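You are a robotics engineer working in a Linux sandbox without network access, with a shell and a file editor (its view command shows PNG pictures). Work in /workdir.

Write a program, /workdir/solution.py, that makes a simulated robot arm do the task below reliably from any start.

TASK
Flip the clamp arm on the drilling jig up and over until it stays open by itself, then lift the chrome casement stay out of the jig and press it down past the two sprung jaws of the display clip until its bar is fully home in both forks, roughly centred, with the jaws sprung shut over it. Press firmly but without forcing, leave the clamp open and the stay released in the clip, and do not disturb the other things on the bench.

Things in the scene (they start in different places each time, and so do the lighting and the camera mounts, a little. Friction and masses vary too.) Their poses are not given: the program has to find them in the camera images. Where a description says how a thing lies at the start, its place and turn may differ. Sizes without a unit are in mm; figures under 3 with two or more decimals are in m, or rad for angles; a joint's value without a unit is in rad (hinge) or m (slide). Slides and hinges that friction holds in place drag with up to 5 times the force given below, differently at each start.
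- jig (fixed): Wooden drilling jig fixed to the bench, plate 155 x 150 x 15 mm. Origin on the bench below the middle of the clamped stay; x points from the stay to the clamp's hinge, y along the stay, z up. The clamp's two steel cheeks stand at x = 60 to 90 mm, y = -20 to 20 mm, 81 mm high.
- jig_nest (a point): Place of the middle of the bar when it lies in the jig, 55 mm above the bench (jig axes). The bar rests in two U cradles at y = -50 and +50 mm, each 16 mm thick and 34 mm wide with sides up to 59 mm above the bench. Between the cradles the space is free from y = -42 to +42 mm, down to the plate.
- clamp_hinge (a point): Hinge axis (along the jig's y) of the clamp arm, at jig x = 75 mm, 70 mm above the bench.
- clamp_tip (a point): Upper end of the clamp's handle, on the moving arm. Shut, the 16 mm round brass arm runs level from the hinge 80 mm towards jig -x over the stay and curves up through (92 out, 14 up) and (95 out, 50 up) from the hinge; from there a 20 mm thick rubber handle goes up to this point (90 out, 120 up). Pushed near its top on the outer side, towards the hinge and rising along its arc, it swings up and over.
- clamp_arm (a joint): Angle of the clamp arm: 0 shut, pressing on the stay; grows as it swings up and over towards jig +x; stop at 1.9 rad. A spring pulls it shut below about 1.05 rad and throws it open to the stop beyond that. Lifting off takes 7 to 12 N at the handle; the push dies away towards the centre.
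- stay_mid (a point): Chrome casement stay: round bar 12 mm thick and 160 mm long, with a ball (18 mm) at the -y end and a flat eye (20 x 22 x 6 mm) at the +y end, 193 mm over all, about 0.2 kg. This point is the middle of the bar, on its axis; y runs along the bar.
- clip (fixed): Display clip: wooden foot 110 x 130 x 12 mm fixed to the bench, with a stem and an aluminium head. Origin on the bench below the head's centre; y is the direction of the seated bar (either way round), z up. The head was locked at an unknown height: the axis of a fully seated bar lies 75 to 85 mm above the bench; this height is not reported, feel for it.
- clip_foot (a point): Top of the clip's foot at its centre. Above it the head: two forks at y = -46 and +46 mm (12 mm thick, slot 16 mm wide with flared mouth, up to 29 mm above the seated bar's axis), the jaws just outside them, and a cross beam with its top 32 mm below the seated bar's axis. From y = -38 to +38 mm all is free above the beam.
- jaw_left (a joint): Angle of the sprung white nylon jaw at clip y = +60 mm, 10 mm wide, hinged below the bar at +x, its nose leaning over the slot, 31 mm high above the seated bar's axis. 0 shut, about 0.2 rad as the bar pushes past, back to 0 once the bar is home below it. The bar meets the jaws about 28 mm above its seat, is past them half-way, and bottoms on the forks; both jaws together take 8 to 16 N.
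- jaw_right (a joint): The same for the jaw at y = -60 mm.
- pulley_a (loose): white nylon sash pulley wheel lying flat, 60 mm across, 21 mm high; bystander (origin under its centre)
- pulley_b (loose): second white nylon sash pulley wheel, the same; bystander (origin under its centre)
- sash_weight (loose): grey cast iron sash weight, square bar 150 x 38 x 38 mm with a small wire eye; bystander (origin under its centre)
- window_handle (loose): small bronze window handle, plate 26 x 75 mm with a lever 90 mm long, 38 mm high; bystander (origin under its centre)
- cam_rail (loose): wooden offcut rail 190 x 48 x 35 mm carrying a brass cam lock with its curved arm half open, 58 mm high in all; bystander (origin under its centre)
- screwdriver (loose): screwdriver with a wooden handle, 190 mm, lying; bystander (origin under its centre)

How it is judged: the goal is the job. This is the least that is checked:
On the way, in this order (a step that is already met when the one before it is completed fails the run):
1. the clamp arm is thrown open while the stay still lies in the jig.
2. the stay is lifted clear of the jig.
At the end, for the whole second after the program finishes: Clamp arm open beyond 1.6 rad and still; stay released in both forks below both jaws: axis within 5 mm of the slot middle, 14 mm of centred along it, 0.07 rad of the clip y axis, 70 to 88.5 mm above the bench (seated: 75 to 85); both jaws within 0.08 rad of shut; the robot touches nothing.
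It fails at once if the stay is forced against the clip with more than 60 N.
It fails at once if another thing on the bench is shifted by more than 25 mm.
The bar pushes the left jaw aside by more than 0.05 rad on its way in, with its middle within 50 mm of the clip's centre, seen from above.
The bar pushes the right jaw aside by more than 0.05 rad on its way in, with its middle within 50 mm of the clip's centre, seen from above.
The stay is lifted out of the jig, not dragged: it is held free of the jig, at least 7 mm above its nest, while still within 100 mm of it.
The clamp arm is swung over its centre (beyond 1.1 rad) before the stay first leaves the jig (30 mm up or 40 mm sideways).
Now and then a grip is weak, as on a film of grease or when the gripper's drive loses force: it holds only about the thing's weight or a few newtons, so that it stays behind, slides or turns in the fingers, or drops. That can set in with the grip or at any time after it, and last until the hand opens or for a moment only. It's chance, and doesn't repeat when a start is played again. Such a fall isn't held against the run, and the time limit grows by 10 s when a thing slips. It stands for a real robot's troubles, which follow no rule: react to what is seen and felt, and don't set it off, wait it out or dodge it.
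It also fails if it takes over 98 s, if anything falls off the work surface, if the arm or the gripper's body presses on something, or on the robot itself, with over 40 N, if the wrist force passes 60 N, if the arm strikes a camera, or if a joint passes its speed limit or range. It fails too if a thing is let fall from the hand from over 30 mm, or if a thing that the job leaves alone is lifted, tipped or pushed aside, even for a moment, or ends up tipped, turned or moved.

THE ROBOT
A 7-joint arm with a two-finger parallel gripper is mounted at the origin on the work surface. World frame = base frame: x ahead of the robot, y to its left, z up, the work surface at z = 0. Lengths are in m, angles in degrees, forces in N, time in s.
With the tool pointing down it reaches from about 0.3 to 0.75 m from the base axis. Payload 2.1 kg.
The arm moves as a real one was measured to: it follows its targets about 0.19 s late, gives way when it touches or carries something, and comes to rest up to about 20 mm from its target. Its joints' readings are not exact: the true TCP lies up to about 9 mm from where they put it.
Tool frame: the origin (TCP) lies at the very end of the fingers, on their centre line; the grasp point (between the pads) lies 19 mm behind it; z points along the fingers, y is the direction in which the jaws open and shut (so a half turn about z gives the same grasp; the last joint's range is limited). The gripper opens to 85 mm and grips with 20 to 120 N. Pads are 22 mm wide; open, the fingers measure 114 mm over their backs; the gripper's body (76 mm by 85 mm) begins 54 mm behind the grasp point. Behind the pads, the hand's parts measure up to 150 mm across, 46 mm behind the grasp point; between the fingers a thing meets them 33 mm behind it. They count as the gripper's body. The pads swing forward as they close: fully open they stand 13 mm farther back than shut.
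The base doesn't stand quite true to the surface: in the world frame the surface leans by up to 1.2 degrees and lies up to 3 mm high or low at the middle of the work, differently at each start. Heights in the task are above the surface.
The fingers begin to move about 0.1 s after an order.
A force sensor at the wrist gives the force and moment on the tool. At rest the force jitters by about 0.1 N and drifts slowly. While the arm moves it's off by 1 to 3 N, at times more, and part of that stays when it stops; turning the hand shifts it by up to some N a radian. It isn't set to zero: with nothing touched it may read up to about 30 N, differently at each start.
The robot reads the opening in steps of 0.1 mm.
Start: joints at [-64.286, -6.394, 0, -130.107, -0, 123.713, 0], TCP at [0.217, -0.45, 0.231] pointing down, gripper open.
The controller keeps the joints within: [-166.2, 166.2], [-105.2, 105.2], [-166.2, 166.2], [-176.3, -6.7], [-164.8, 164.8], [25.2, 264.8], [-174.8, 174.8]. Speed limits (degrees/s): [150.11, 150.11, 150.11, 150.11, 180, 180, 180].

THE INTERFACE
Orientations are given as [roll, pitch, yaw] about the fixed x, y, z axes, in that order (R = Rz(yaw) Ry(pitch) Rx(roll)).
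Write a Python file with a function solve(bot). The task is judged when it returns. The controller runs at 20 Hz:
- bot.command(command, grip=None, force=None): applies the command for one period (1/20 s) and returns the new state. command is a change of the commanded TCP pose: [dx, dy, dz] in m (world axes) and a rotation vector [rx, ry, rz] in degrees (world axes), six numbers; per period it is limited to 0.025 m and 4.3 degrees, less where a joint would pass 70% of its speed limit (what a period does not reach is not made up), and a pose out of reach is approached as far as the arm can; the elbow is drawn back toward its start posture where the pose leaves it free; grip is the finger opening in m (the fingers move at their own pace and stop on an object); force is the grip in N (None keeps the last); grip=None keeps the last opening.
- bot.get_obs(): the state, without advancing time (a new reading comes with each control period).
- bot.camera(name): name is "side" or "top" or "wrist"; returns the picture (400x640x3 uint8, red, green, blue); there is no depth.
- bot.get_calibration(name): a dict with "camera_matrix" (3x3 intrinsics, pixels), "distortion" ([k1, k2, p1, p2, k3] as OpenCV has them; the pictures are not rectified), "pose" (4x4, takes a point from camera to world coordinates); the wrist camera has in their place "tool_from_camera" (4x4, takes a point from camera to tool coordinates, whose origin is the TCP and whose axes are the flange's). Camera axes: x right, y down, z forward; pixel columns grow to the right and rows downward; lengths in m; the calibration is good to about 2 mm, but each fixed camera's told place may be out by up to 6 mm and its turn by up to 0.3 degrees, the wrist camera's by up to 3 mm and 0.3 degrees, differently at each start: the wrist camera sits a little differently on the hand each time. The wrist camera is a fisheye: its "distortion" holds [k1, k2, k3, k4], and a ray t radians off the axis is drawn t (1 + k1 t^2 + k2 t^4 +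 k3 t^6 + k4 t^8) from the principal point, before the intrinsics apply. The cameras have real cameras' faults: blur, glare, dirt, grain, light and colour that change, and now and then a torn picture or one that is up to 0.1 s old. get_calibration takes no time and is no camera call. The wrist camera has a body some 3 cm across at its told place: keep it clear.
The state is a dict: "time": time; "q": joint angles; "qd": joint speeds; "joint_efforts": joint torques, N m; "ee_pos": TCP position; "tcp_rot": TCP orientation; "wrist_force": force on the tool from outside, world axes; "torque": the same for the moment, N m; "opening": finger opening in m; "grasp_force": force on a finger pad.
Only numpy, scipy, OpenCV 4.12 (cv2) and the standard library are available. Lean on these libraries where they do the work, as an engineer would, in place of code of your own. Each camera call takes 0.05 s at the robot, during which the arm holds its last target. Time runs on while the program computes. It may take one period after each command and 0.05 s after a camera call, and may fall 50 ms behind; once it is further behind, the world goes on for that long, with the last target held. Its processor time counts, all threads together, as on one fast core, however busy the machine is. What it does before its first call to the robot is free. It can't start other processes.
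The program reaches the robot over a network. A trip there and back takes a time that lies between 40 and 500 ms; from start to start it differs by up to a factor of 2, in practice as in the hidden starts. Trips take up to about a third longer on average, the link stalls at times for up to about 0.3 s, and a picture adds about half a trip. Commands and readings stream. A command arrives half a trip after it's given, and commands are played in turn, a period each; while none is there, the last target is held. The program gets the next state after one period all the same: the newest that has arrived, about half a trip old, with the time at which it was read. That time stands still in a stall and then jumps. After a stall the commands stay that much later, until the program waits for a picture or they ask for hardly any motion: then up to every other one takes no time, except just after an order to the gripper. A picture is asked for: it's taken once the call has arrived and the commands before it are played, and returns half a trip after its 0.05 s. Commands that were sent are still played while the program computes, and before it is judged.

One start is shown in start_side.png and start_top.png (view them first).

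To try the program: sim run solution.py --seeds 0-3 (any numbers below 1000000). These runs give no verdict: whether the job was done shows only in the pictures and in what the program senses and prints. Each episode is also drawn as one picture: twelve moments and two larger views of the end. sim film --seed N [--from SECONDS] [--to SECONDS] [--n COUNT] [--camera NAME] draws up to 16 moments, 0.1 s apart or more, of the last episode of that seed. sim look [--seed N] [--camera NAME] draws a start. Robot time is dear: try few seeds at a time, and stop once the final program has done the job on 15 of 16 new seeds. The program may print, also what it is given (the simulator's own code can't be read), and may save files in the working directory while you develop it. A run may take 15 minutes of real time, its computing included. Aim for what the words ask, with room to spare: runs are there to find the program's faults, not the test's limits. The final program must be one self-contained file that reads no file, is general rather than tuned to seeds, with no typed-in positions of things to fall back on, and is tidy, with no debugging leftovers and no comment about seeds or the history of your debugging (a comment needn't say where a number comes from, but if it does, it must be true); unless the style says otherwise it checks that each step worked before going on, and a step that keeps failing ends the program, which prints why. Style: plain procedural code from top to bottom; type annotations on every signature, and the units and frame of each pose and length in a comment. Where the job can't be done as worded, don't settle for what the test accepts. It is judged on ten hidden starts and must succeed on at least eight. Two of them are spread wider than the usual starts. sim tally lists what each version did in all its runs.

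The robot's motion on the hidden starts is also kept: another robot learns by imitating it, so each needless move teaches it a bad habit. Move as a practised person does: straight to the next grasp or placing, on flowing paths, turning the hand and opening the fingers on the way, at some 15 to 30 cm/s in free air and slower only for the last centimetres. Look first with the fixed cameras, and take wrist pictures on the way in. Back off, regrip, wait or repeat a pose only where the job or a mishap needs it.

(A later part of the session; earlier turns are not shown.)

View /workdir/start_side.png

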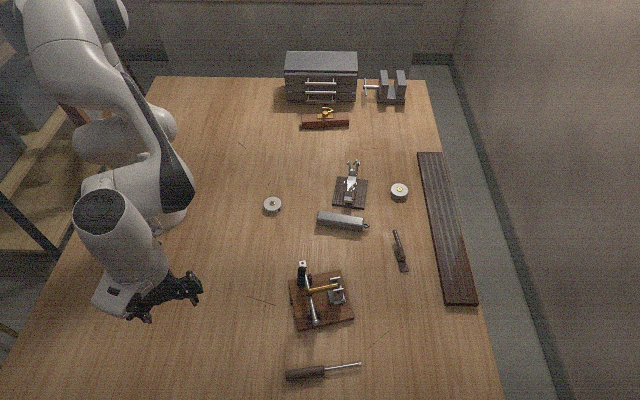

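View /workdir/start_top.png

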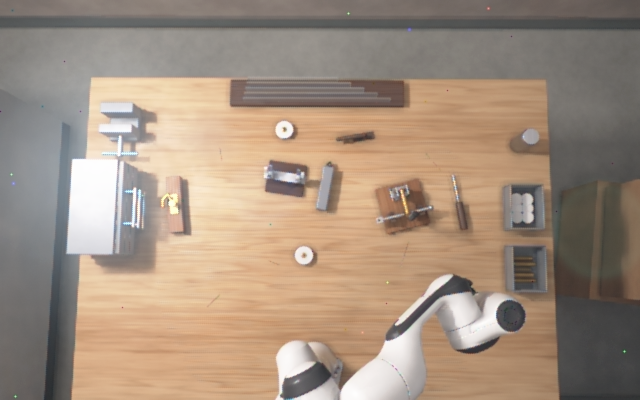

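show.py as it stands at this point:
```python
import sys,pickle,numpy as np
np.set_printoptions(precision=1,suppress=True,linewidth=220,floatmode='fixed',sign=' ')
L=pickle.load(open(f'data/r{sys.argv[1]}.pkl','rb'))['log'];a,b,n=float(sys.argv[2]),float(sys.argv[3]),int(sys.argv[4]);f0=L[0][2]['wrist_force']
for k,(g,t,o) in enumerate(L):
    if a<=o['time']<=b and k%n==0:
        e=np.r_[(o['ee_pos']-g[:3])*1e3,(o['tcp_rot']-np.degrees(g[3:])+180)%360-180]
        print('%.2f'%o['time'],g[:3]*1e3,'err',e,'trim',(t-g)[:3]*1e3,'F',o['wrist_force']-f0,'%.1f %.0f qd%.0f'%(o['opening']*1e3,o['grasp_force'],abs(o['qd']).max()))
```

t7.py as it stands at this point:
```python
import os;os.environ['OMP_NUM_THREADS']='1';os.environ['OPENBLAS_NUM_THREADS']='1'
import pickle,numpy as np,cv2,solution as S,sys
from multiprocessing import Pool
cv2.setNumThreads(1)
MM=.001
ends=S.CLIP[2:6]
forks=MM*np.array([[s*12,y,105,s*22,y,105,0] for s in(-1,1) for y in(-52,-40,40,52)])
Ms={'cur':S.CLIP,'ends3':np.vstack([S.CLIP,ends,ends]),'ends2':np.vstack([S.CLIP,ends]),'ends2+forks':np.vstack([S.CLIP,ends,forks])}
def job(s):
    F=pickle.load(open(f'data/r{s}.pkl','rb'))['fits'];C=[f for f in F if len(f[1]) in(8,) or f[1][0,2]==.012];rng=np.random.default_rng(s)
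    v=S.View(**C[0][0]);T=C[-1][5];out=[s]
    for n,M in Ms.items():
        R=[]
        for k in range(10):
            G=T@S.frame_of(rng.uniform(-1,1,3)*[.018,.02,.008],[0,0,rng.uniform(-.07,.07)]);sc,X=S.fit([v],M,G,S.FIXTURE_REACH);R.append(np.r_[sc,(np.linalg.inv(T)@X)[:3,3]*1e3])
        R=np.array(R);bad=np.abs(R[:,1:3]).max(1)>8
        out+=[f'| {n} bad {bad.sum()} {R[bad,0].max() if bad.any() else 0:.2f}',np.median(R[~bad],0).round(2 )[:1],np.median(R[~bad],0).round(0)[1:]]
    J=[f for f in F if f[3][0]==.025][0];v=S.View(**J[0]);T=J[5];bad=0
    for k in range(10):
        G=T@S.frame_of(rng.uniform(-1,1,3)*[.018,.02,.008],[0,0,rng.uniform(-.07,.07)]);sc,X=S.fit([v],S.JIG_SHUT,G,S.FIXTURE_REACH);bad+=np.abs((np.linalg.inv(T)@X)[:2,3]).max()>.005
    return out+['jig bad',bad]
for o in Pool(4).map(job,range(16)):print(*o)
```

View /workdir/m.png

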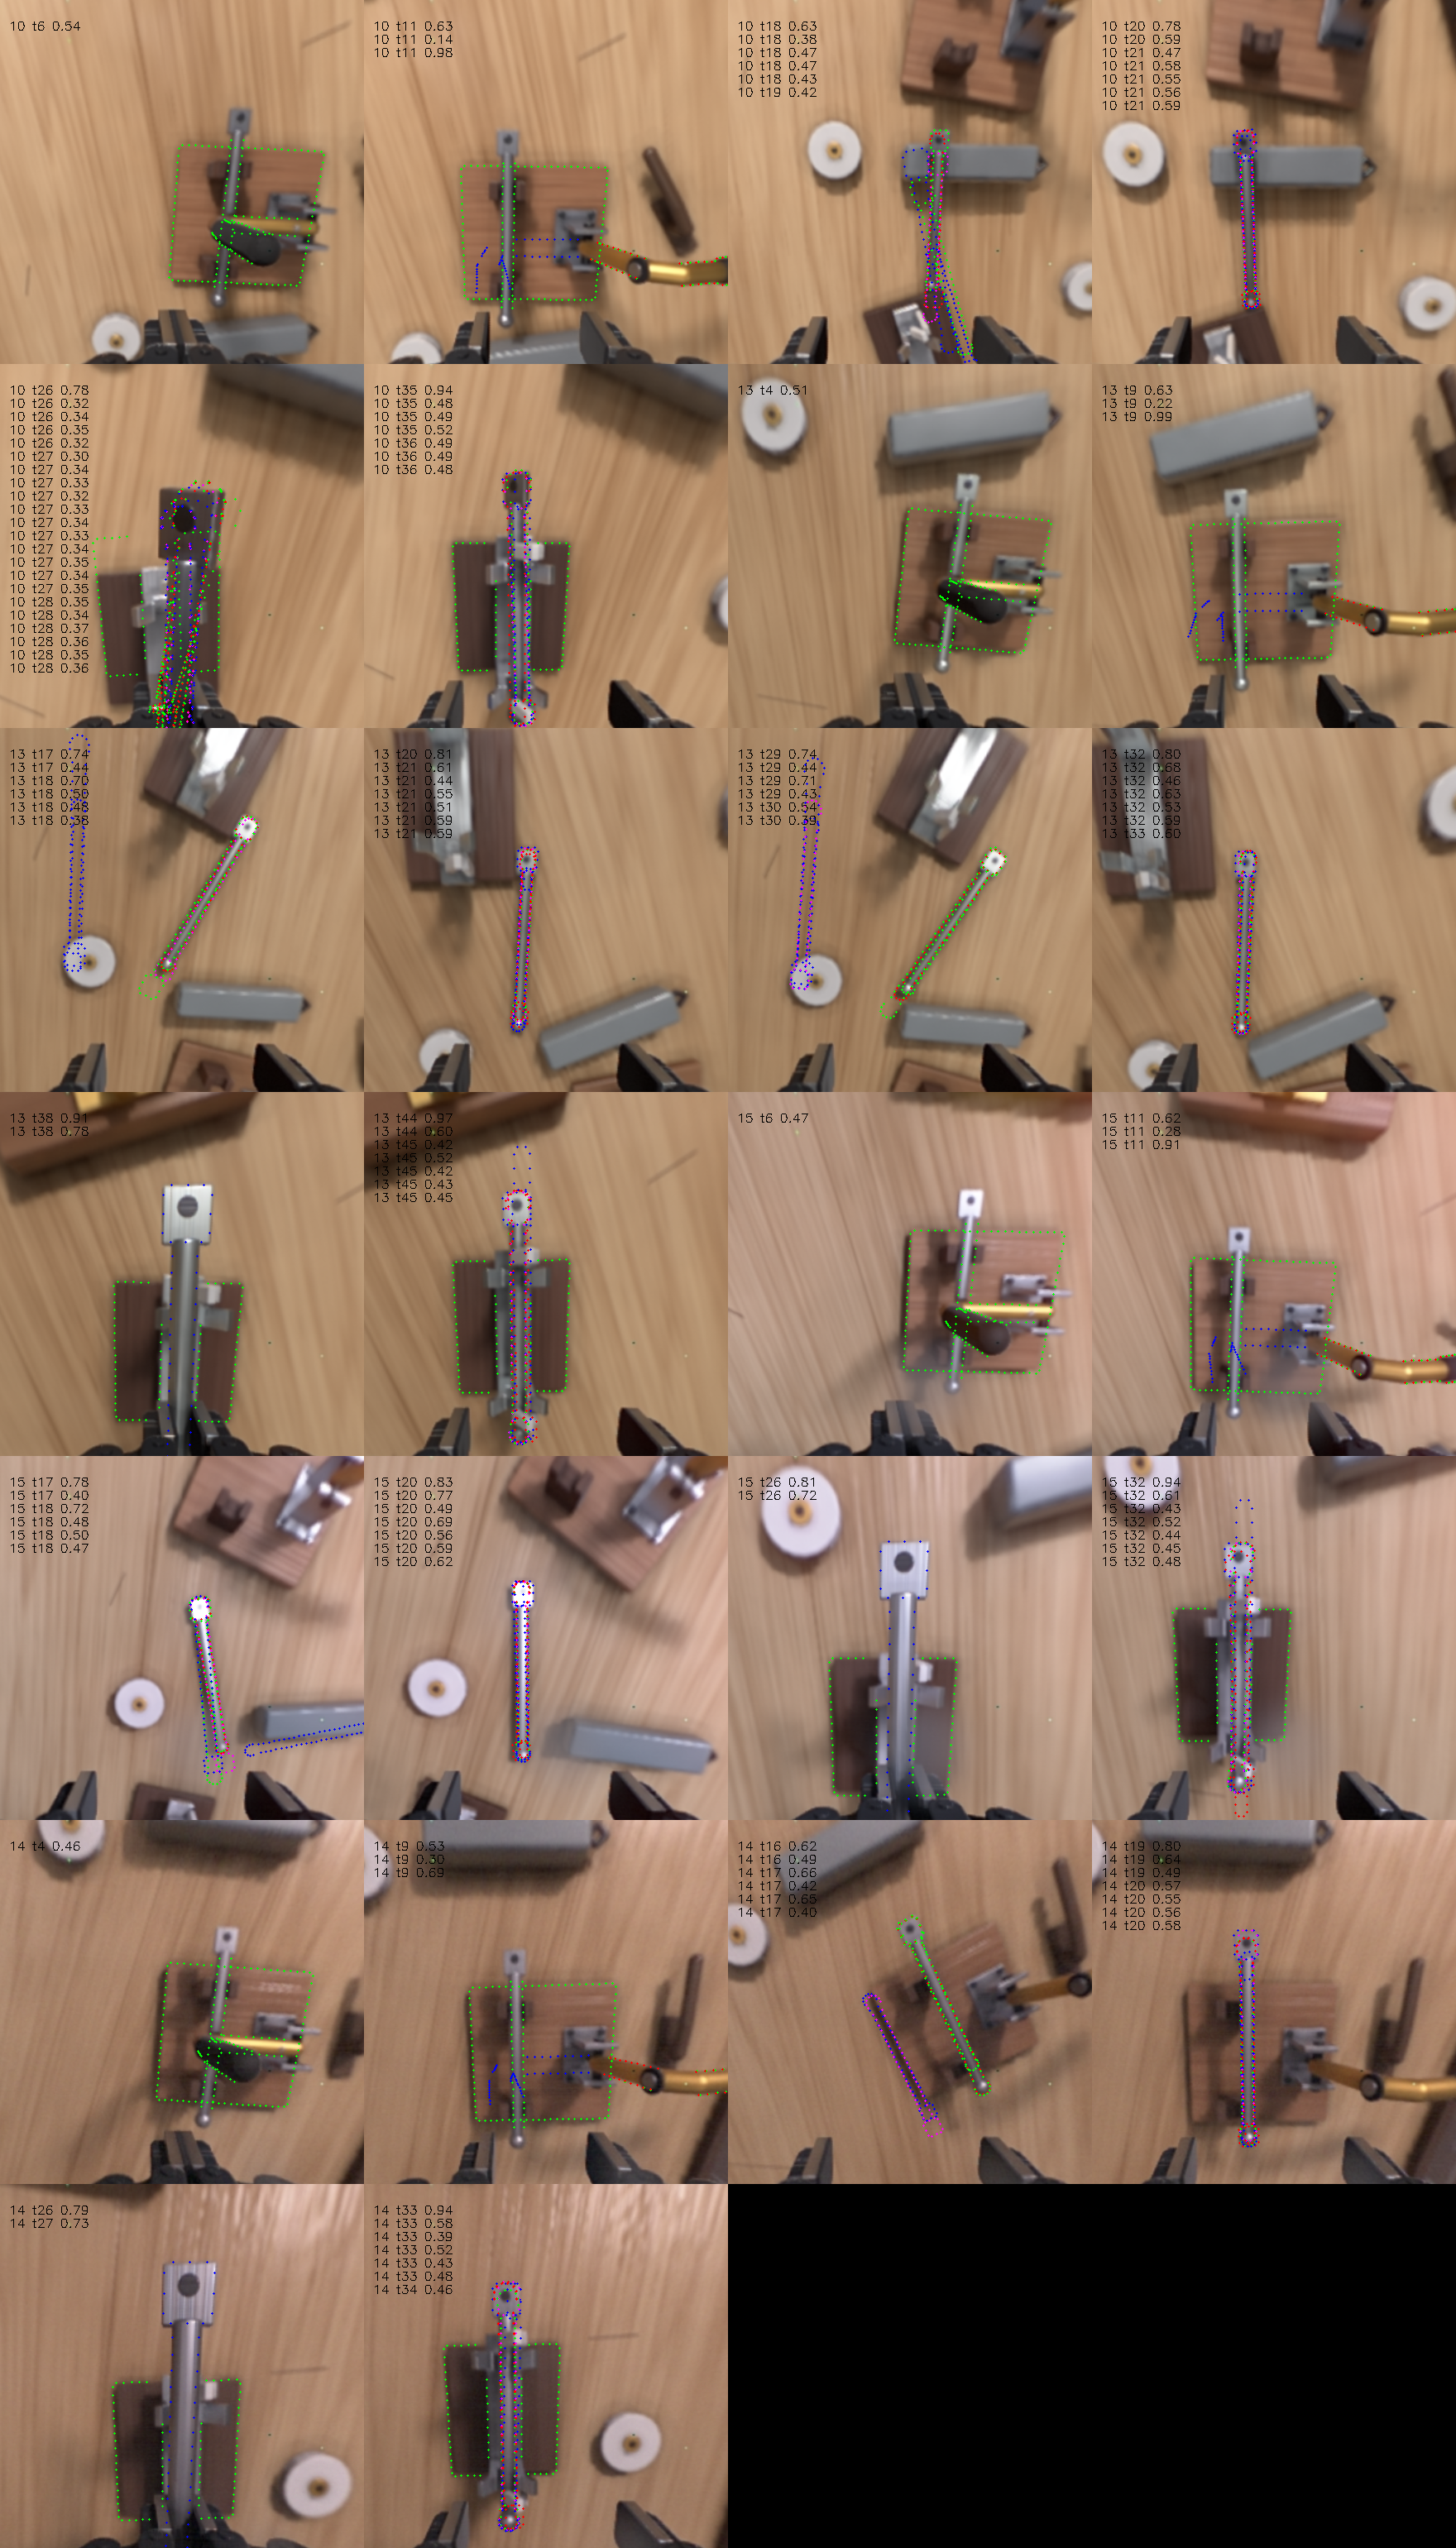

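```bash
cd /workdir; python3 show.py 13 25.9 27.2 1 | cut -c1-170; python3 show.py 13 34.3 36.2 2 | cut -c1-170; sed -i 's/len(f\[1\]) in(8,) or //' t7.py; python3 t7.py 2>/dev/null
```

```text
25.90 [ 528.8   85.9   47.6] err [ -1.9   6.2 -45.3   0.1  -0.0   0.4] trim [ 9.7  0.3 -5.0] F [-7.3  2.2 13.8] 8.7 82 qd0
25.95 [ 528.8   85.9   61.0] err [ -1.9   6.3 -58.7   0.1  -0.0   0.4] trim [ 9.7  0.3 -5.0] F [-7.2  2.3 13.8] 8.7 82 qd0
26.02 [ 528.8   85.9   74.8] err [ -1.9   6.2 -72.5   0.1  -0.0   0.4] trim [ 9.7  0.3 -5.0] F [-7.2  2.4 13.9] 8.7 82 qd0
26.07 [ 528.8   85.9   88.8] err [ -1.9   6.2 -86.4   0.1  -0.0   0.4] trim [ 9.7  0.3 -5.0] F [-7.3  2.3 14.0] 8.7 82 qd0
26.12 [ 528.8   85.9  102.8] err [  -1.8    6.3 -100.4    0.1   -0.0    0.4] trim [ 9.7  0.3 -5.0] F [-7.5  2.2 12.8] 8.7 82 qd0
26.18 [ 528.8   86.0  116.7] err [  -1.7    6.2 -114.2    0.1    0.0    0.4] trim [ 9.7  0.3 -5.0] F [-6.6  2.3  9.2] 8.7 80 qd0
26.21 [ 528.7   86.4  130.1] err [  -1.7    5.8 -127.7    0.1    0.0    0.4] trim [ 9.7  0.3 -5.0] F [-4.7  1.9  5.1] 8.7 79 qd1
26.26 [ 528.6   87.7  142.6] err [  -0.8    4.0 -139.8    0.2    0.0    0.3] trim [ 9.7  0.3 -5.0] F [-0.4  0.8 -2.7] 8.6 78 qd3
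26.30 [ 528.6   87.7  142.8] err [   0.7    2.8 -139.2    0.3    0.0    0.2] trim [ 9.7  0.3 -5.0] F [-0.4  0.0 -2.3] 8.6 78 qd4
26.35 [ 528.6   87.7  143.5] err [   3.5    1.3 -138.0    0.6    0.1   -0.0] trim [ 9.7  0.3 -5.0] F [ 0.0 -0.1 -2.9] 8.6 78 qd5
26.40 [ 528.6   87.7  145.4] err [   6.1   -0.1 -136.3    0.7    0.1   -0.2] trim [ 9.7  0.3 -5.0] F [-0.2  0.3 -3.4] 8.6 78 qd14
26.48 [ 528.4   87.5  148.9] err [   9.5   -1.2 -129.9    0.7   -0.0   -0.4] trim [ 9.7  0.3 -5.0] F [ 0.2 -0.5 -3.4] 8.6 78 qd27
26.54 [ 527.8   87.1  154.1] err [  12.7   -0.9 -121.4    0.6   -0.1   -0.7] trim [ 9.7  0.3 -5.0] F [ 1.4  0.3 -4.1] 8.6 78 qd34
26.59 [ 526.6   86.1  161.0] err [  15.7    0.3 -115.2    0.6   -0.2   -1.3] trim [ 9.7  0.3 -5.0] F [ 1.1  1.2 -3.6] 8.6 78 qd38
26.63 [ 524.5   84.3  169.1] err [  19.1    2.1 -111.1    0.6   -0.2   -2.3] trim [ 9.7  0.3 -5.0] F [ 0.7  0.1 -2.9] 8.6 78 qd40
26.68 [ 521.3   81.6  177.7] err [  23.5    4.7 -104.0    0.7   -0.2   -3.8] trim [ 9.7  0.3 -5.0] F [ 1.0 -0.0 -3.3] 8.6 78 qd41
26.73 [ 516.9   78.1  186.4] err [ 28.6   8.4 -96.4   0.7  -0.2  -5.8] trim [ 9.7  0.3 -5.0] F [ 0.5 -0.7 -1.8] 8.6 78 qd41
26.78 [ 511.6   73.6  194.5] err [ 34.2  12.9 -88.8   0.9  -0.2  -8.2] trim [ 9.7  0.3 -5.0] F [ 0.5 -0.6 -0.6] 10.1 39 qd34
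26.81 [ 505.5   68.6  202.0] err [ 40.4  18.1 -89.1   1.0  -0.1 -11.0] trim [ 9.7  0.3 -5.0] F [ 1.0  0.5  1.0] 13.3 0 qd32
26.86 [ 499.0   63.1  209.1] err [ 47.1  23.9 -83.6   1.3   0.1 -14.0] trim [ 9.7  0.3 -5.0] F [-0.5  0.4  1.2] 20.6 0 qd26
26.89 [ 492.2   57.5  215.8] err [ 53.8  29.7 -83.7   1.5   0.2 -17.1] trim [ 9.7  0.3 -5.0] F [ 0.4  0.4  1.9] 25.6 0 qd21
26.89 [ 485.4   51.9  222.5] err [ 60.5  35.3 -90.4   1.5   0.2 -20.2] trim [ 9.7  0.3 -5.0] F [ 0.4  0.4  1.9] 25.6 0 qd21
27.04 [ 478.9   46.5  228.9] err [ 65.5  40.9 -81.4   1.7   0.3 -23.2] trim [ 9.7  0.3 -5.0] F [ 0.1  0.1  0.3] 48.0 0 qd9
27.09 [ 473.0   41.6  234.7] err [ 70.3  45.6 -84.8   1.6   0.2 -25.8] trim [ 9.7  0.3 -5.0] F [ 0.4  0.3  0.3] 55.4 0 qd10
27.14 [ 467.9   37.3  239.8] err [ 74.0  49.5 -87.1   1.5   0.1 -27.6] trim [ 9.7  0.3 -5.0] F [ 0.1  0.4 -0.4] 62.8 0 qd17
27.19 [ 463.8   34.0  243.8] err [ 76.3  52.2 -87.3   1.3  -0.0 -28.4] trim [ 9.7  0.3 -5.0] F [ 0.0  1.2 -0.7] 69.3 0 qd27
34.30 [546.4  83.3  -5.4] err [-2.0 -1.2 10.0 -0.1 -0.2 -0.0] trim [ 4.1  3.6 -2.0] F [ 0.0 -0.2 -0.2] 45.0 0 qd9
34.40 [546.4  83.3  -5.4] err [-2.3 -1.1  4.8 -0.1 -0.1 -0.0] trim [ 4.3  3.8 -1.9] F [-9.6 -1.3 12.1] 45.0 6 qd3
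34.48 [546.4  83.3  -5.4] err [-1.6 -0.9  5.1 -0.0 -0.1 -0.0] trim [ 4.3  3.8 -1.9] F [ 0.3 -0.1  0.4] 45.0 0 qd2
34.57 [546.4  83.3  -5.4] err [-1.5 -0.9  4.8 -0.0 -0.1 -0.0] trim [ 4.3  3.8 -1.9] F [-1.8 -0.4  4.4] 45.0 2 qd0
34.70 [546.4  83.3  -5.4] err [-1.5 -0.9  4.9  0.0 -0.1 -0.0] trim [ 4.3  3.8 -1.9] F [-1.9 -0.2  5.3] 45.0 3 qd0
34.79 [546.4  83.3  -5.4] err [-1.5 -0.9  4.8 -0.0 -0.1 -0.0] trim [ 4.3  3.8 -1.9] F [-1.9 -0.0  5.8] 45.0 3 qd0
34.87 [546.4  83.3  -5.4] err [-1.5 -1.0  4.8 -0.0 -0.1 -0.0] trim [ 4.3  3.8 -1.9] F [-6.3  1.4 16.6] 44.5 9 qd3
34.99 [546.4  83.3  -5.4] err [-1.5  1.5  6.8  0.1 -0.0  0.2] trim [ 4.3  3.8 -1.9] F [-3.0  1.1  8.3] 26.8 4 qd4
35.09 [546.4  83.3  -5.4] err [-1.6  2.9  7.3  0.1  0.0  0.2] trim [ 4.3  3.8 -1.9] F [-2.3 -2.8  3.7] 11.8 7 qd12
35.20 [546.4  83.3  -5.3] err [-1.2  3.1  7.5  0.1  0.0  0.2] trim [ 4.3  3.8 -1.9] F [-2.0  1.0  7.8] 8.7 82 qd0
35.30 [546.4  83.3  -4.2] err [-1.2  3.1  6.4  0.1  0.0  0.2] trim [ 4.3  3.8 -1.9] F [-2.0  0.8  7.4] 8.7 81 qd0
35.41 [ 546.4   83.3    0.2] err [-1.2  3.1  1.9  0.1  0.0  0.2] trim [ 4.3  3.8 -1.9] F [-2.1  0.7  7.3] 8.7 81 qd0
35.51 [ 546.4   83.3   10.8] err [-1.2  3.1 -8.6  0.1  0.0  0.2] trim [ 4.3  3.8 -1.9] F [-2.2  0.7  7.3] 8.7 81 qd0
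35.58 [ 546.4   83.3   28.8] err [ -1.2   3.1 -26.7   0.1   0.0   0.2] trim [ 4.3  3.8 -1.9] F [-2.1  0.8  7.4] 8.7 81 qd0
35.69 [ 546.4   83.3   52.8] err [ -1.2   3.1 -50.7   0.1   0.0   0.2] trim [ 4.3  3.8 -1.9] F [-2.0  0.6  7.3] 8.7 81 qd0
35.81 [ 546.4   83.3   80.0] err [ -1.1   3.1 -77.8   0.1   0.0   0.2] trim [ 4.3  3.8 -1.9] F [-2.7  0.6  6.1] 8.7 81 qd0
35.90 [ 546.4   83.3  107.9] err [  -1.0    3.1 -105.5    0.1    0.1    0.2] trim [ 4.3  3.8 -1.9] F [-0.7  0.5 -0.9] 8.6 78 qd0
36.01 [ 546.2   84.1  135.0] err [   1.4    2.0 -130.2    0.4    0.2    0.1] trim [ 4.3  3.8 -1.9] F [-0.0 -0.1 -4.2] 8.6 78 qd5
36.04 [ 545.2   89.0  157.0] err [   3.6   -3.1 -150.0    0.5    0.2   -0.1] trim [ 4.3  3.8 -1.9] F [ 0.4 -0.1 -3.7] 8.6 78 qd8
0 | cur bad 0 0.00 [0.96] [ 3.  1. -3.] | ends3 bad 0 0.00 [0.79] [ 3.  0. -3.] | ends2 bad 0 0.00 [0.89] [ 3.  0. -3.] | ends2+forks bad 0 0.00 [0.89] [ 3.  0. -1.] jig bad 0
1 | cur bad 0 0.00 [0.73] [ 6. -3.  1.] | ends3 bad 0 0.00 [0.71] [ 6. -3.  1.] | ends2 bad 0 0.00 [0.82] [ 6. -3.  1.] | ends2+forks bad 0 0.00 [0.69] [ 6. -3. -1.] jig bad 0
2 | cur bad 0 0.00 [0.86] [5. 1. 2.] | ends3 bad 0 0.00 [0.79] [5. 1. 1.] | ends2 bad 0 0.00 [0.89] [5. 1. 1.] | ends2+forks bad 0 0.00 [0.8] [5. 1. 1.] jig bad 0
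3 | cur bad 0 0.00 [0.91] [ 3. -6.  0.] | ends3 bad 0 0.00 [0.94] [ 3. -6. -0.] | ends2 bad 0 0.00 [0.97] [ 3. -6.  0.] | ends2+forks bad 0 0.00 [0.99] [ 3. -6. -0.] jig bad 0
4 | cur bad 0 0.00 [0.9] [5. 3. 3.] | ends3 bad 0 0.00 [0.79] [5. 3. 2.] | ends2 bad 0 0.00 [0.89] [5. 3. 3.] | ends2+forks bad 0 0.00 [0.78] [5. 3. 3.] jig bad 0
5 | cur bad 0 0.00 [0.94] [ 5. -3. -4.] | ends3 bad 0 0.00 [0.84] [ 6. -3. -4.] | ends2 bad 0 0.00 [0.91] [ 5. -3. -4.] | ends2+forks bad 0 0.00 [0.84] [ 5. -3. -4.] jig bad 0
6 | cur bad 0 0.00 [0.79] [ 4. -0.  6.] | ends3 bad 0 0.00 [0.69] [ 4. -0.  5.] | ends2 bad 0 0.00 [0.68] [ 4. -0.  6.] | ends2+forks bad 0 0.00 [0.67] [ 4. -1. -3.] jig bad 0
7 | cur bad 0 0.00 [1.] [ 6. -1.  1.] | ends3 bad 0 0.00 [0.93] [ 6. -1.  0.] | ends2 bad 0 0.00 [0.98] [ 6. -1.  0.] | ends2+forks bad 0 0.00 [0.94] [ 6. -1.  0.] jig bad 0
8 | cur bad 0 0.00 [0.93] [4. 0. 3.] | ends3 bad 0 0.00 [0.83] [ 4. -0.  2.] | ends2 bad 0 0.00 [0.83] [ 4. -0.  2.] | ends2+forks bad 0 0.00 [0.79] [ 4. -0.  3.] jig bad 0
9 | cur bad 0 0.00 [0.77] [-2.  3.  8.] | ends3 bad 0 0.00 [0.78] [-1.  3.  8.] | ends2 bad 0 0.00 [0.79] [-1.  3.  8.] | ends2+forks bad 0 0.00 [0.72] [-1.  3.  7.] jig bad 0
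10 | cur bad 6 0.85 [0.86] [ 1.  1. -2.] | ends3 bad 0 0.00 [0.68] [ 1.  1. -3.] | ends2 bad 0 0.00 [0.74] [ 1.  1. -2.] | ends2+forks bad 0 0.00 [0.69] [ 1.  1. -2.] jig bad 0
11 | cur bad 0 0.00 [0.91] [ 1. -1. -2.] | ends3 bad 0 0.00 [0.84] [ 1. -1. -3.] | ends2 bad 0 0.00 [0.86] [ 1. -1. -3.] | ends2+forks bad 0 0.00 [0.78] [ 1. -1. -3.] jig bad 0
12 | cur bad 0 0.00 [0.75] [-1.  1.  4.] | ends3 bad 0 0.00 [0.77] [-0.  3.  2.] | ends2 bad 0 0.00 [0.77] [-0.  3.  2.] | ends2+forks bad 0 0.00 [0.72] [-0.  3.  2.] jig bad 0
13 | cur bad 0 0.00 [0.93] [ 1.  1. -2.] | ends3 bad 0 0.00 [0.91] [ 1.  1. -2.] | ends2 bad 0 0.00 [0.94] [ 1.  1. -2.] | ends2+forks bad 0 0.00 [0.97] [ 1.  1. -2.] jig bad 0
14 | cur bad 0 0.00 [0.91] [-0.  2.  3.] | ends3 bad 0 0.00 [0.86] [-0.  2.  2.] | ends2 bad 0 0.00 [0.87] [-0.  2.  2.] | ends2+forks bad 0 0.00 [0.81] [0. 2. 1.] jig bad 0
15 | cur bad 0 0.00 [0.8] [1. 4. 1.] | ends3 bad 0 0.00 [0.83] [1. 4. 2.] | ends2 bad 0 0.00 [0.84] [1. 4. 1.] | ends2+forks bad 0 0.00 [0.83] [1. 4. 1.] jig bad 0
```

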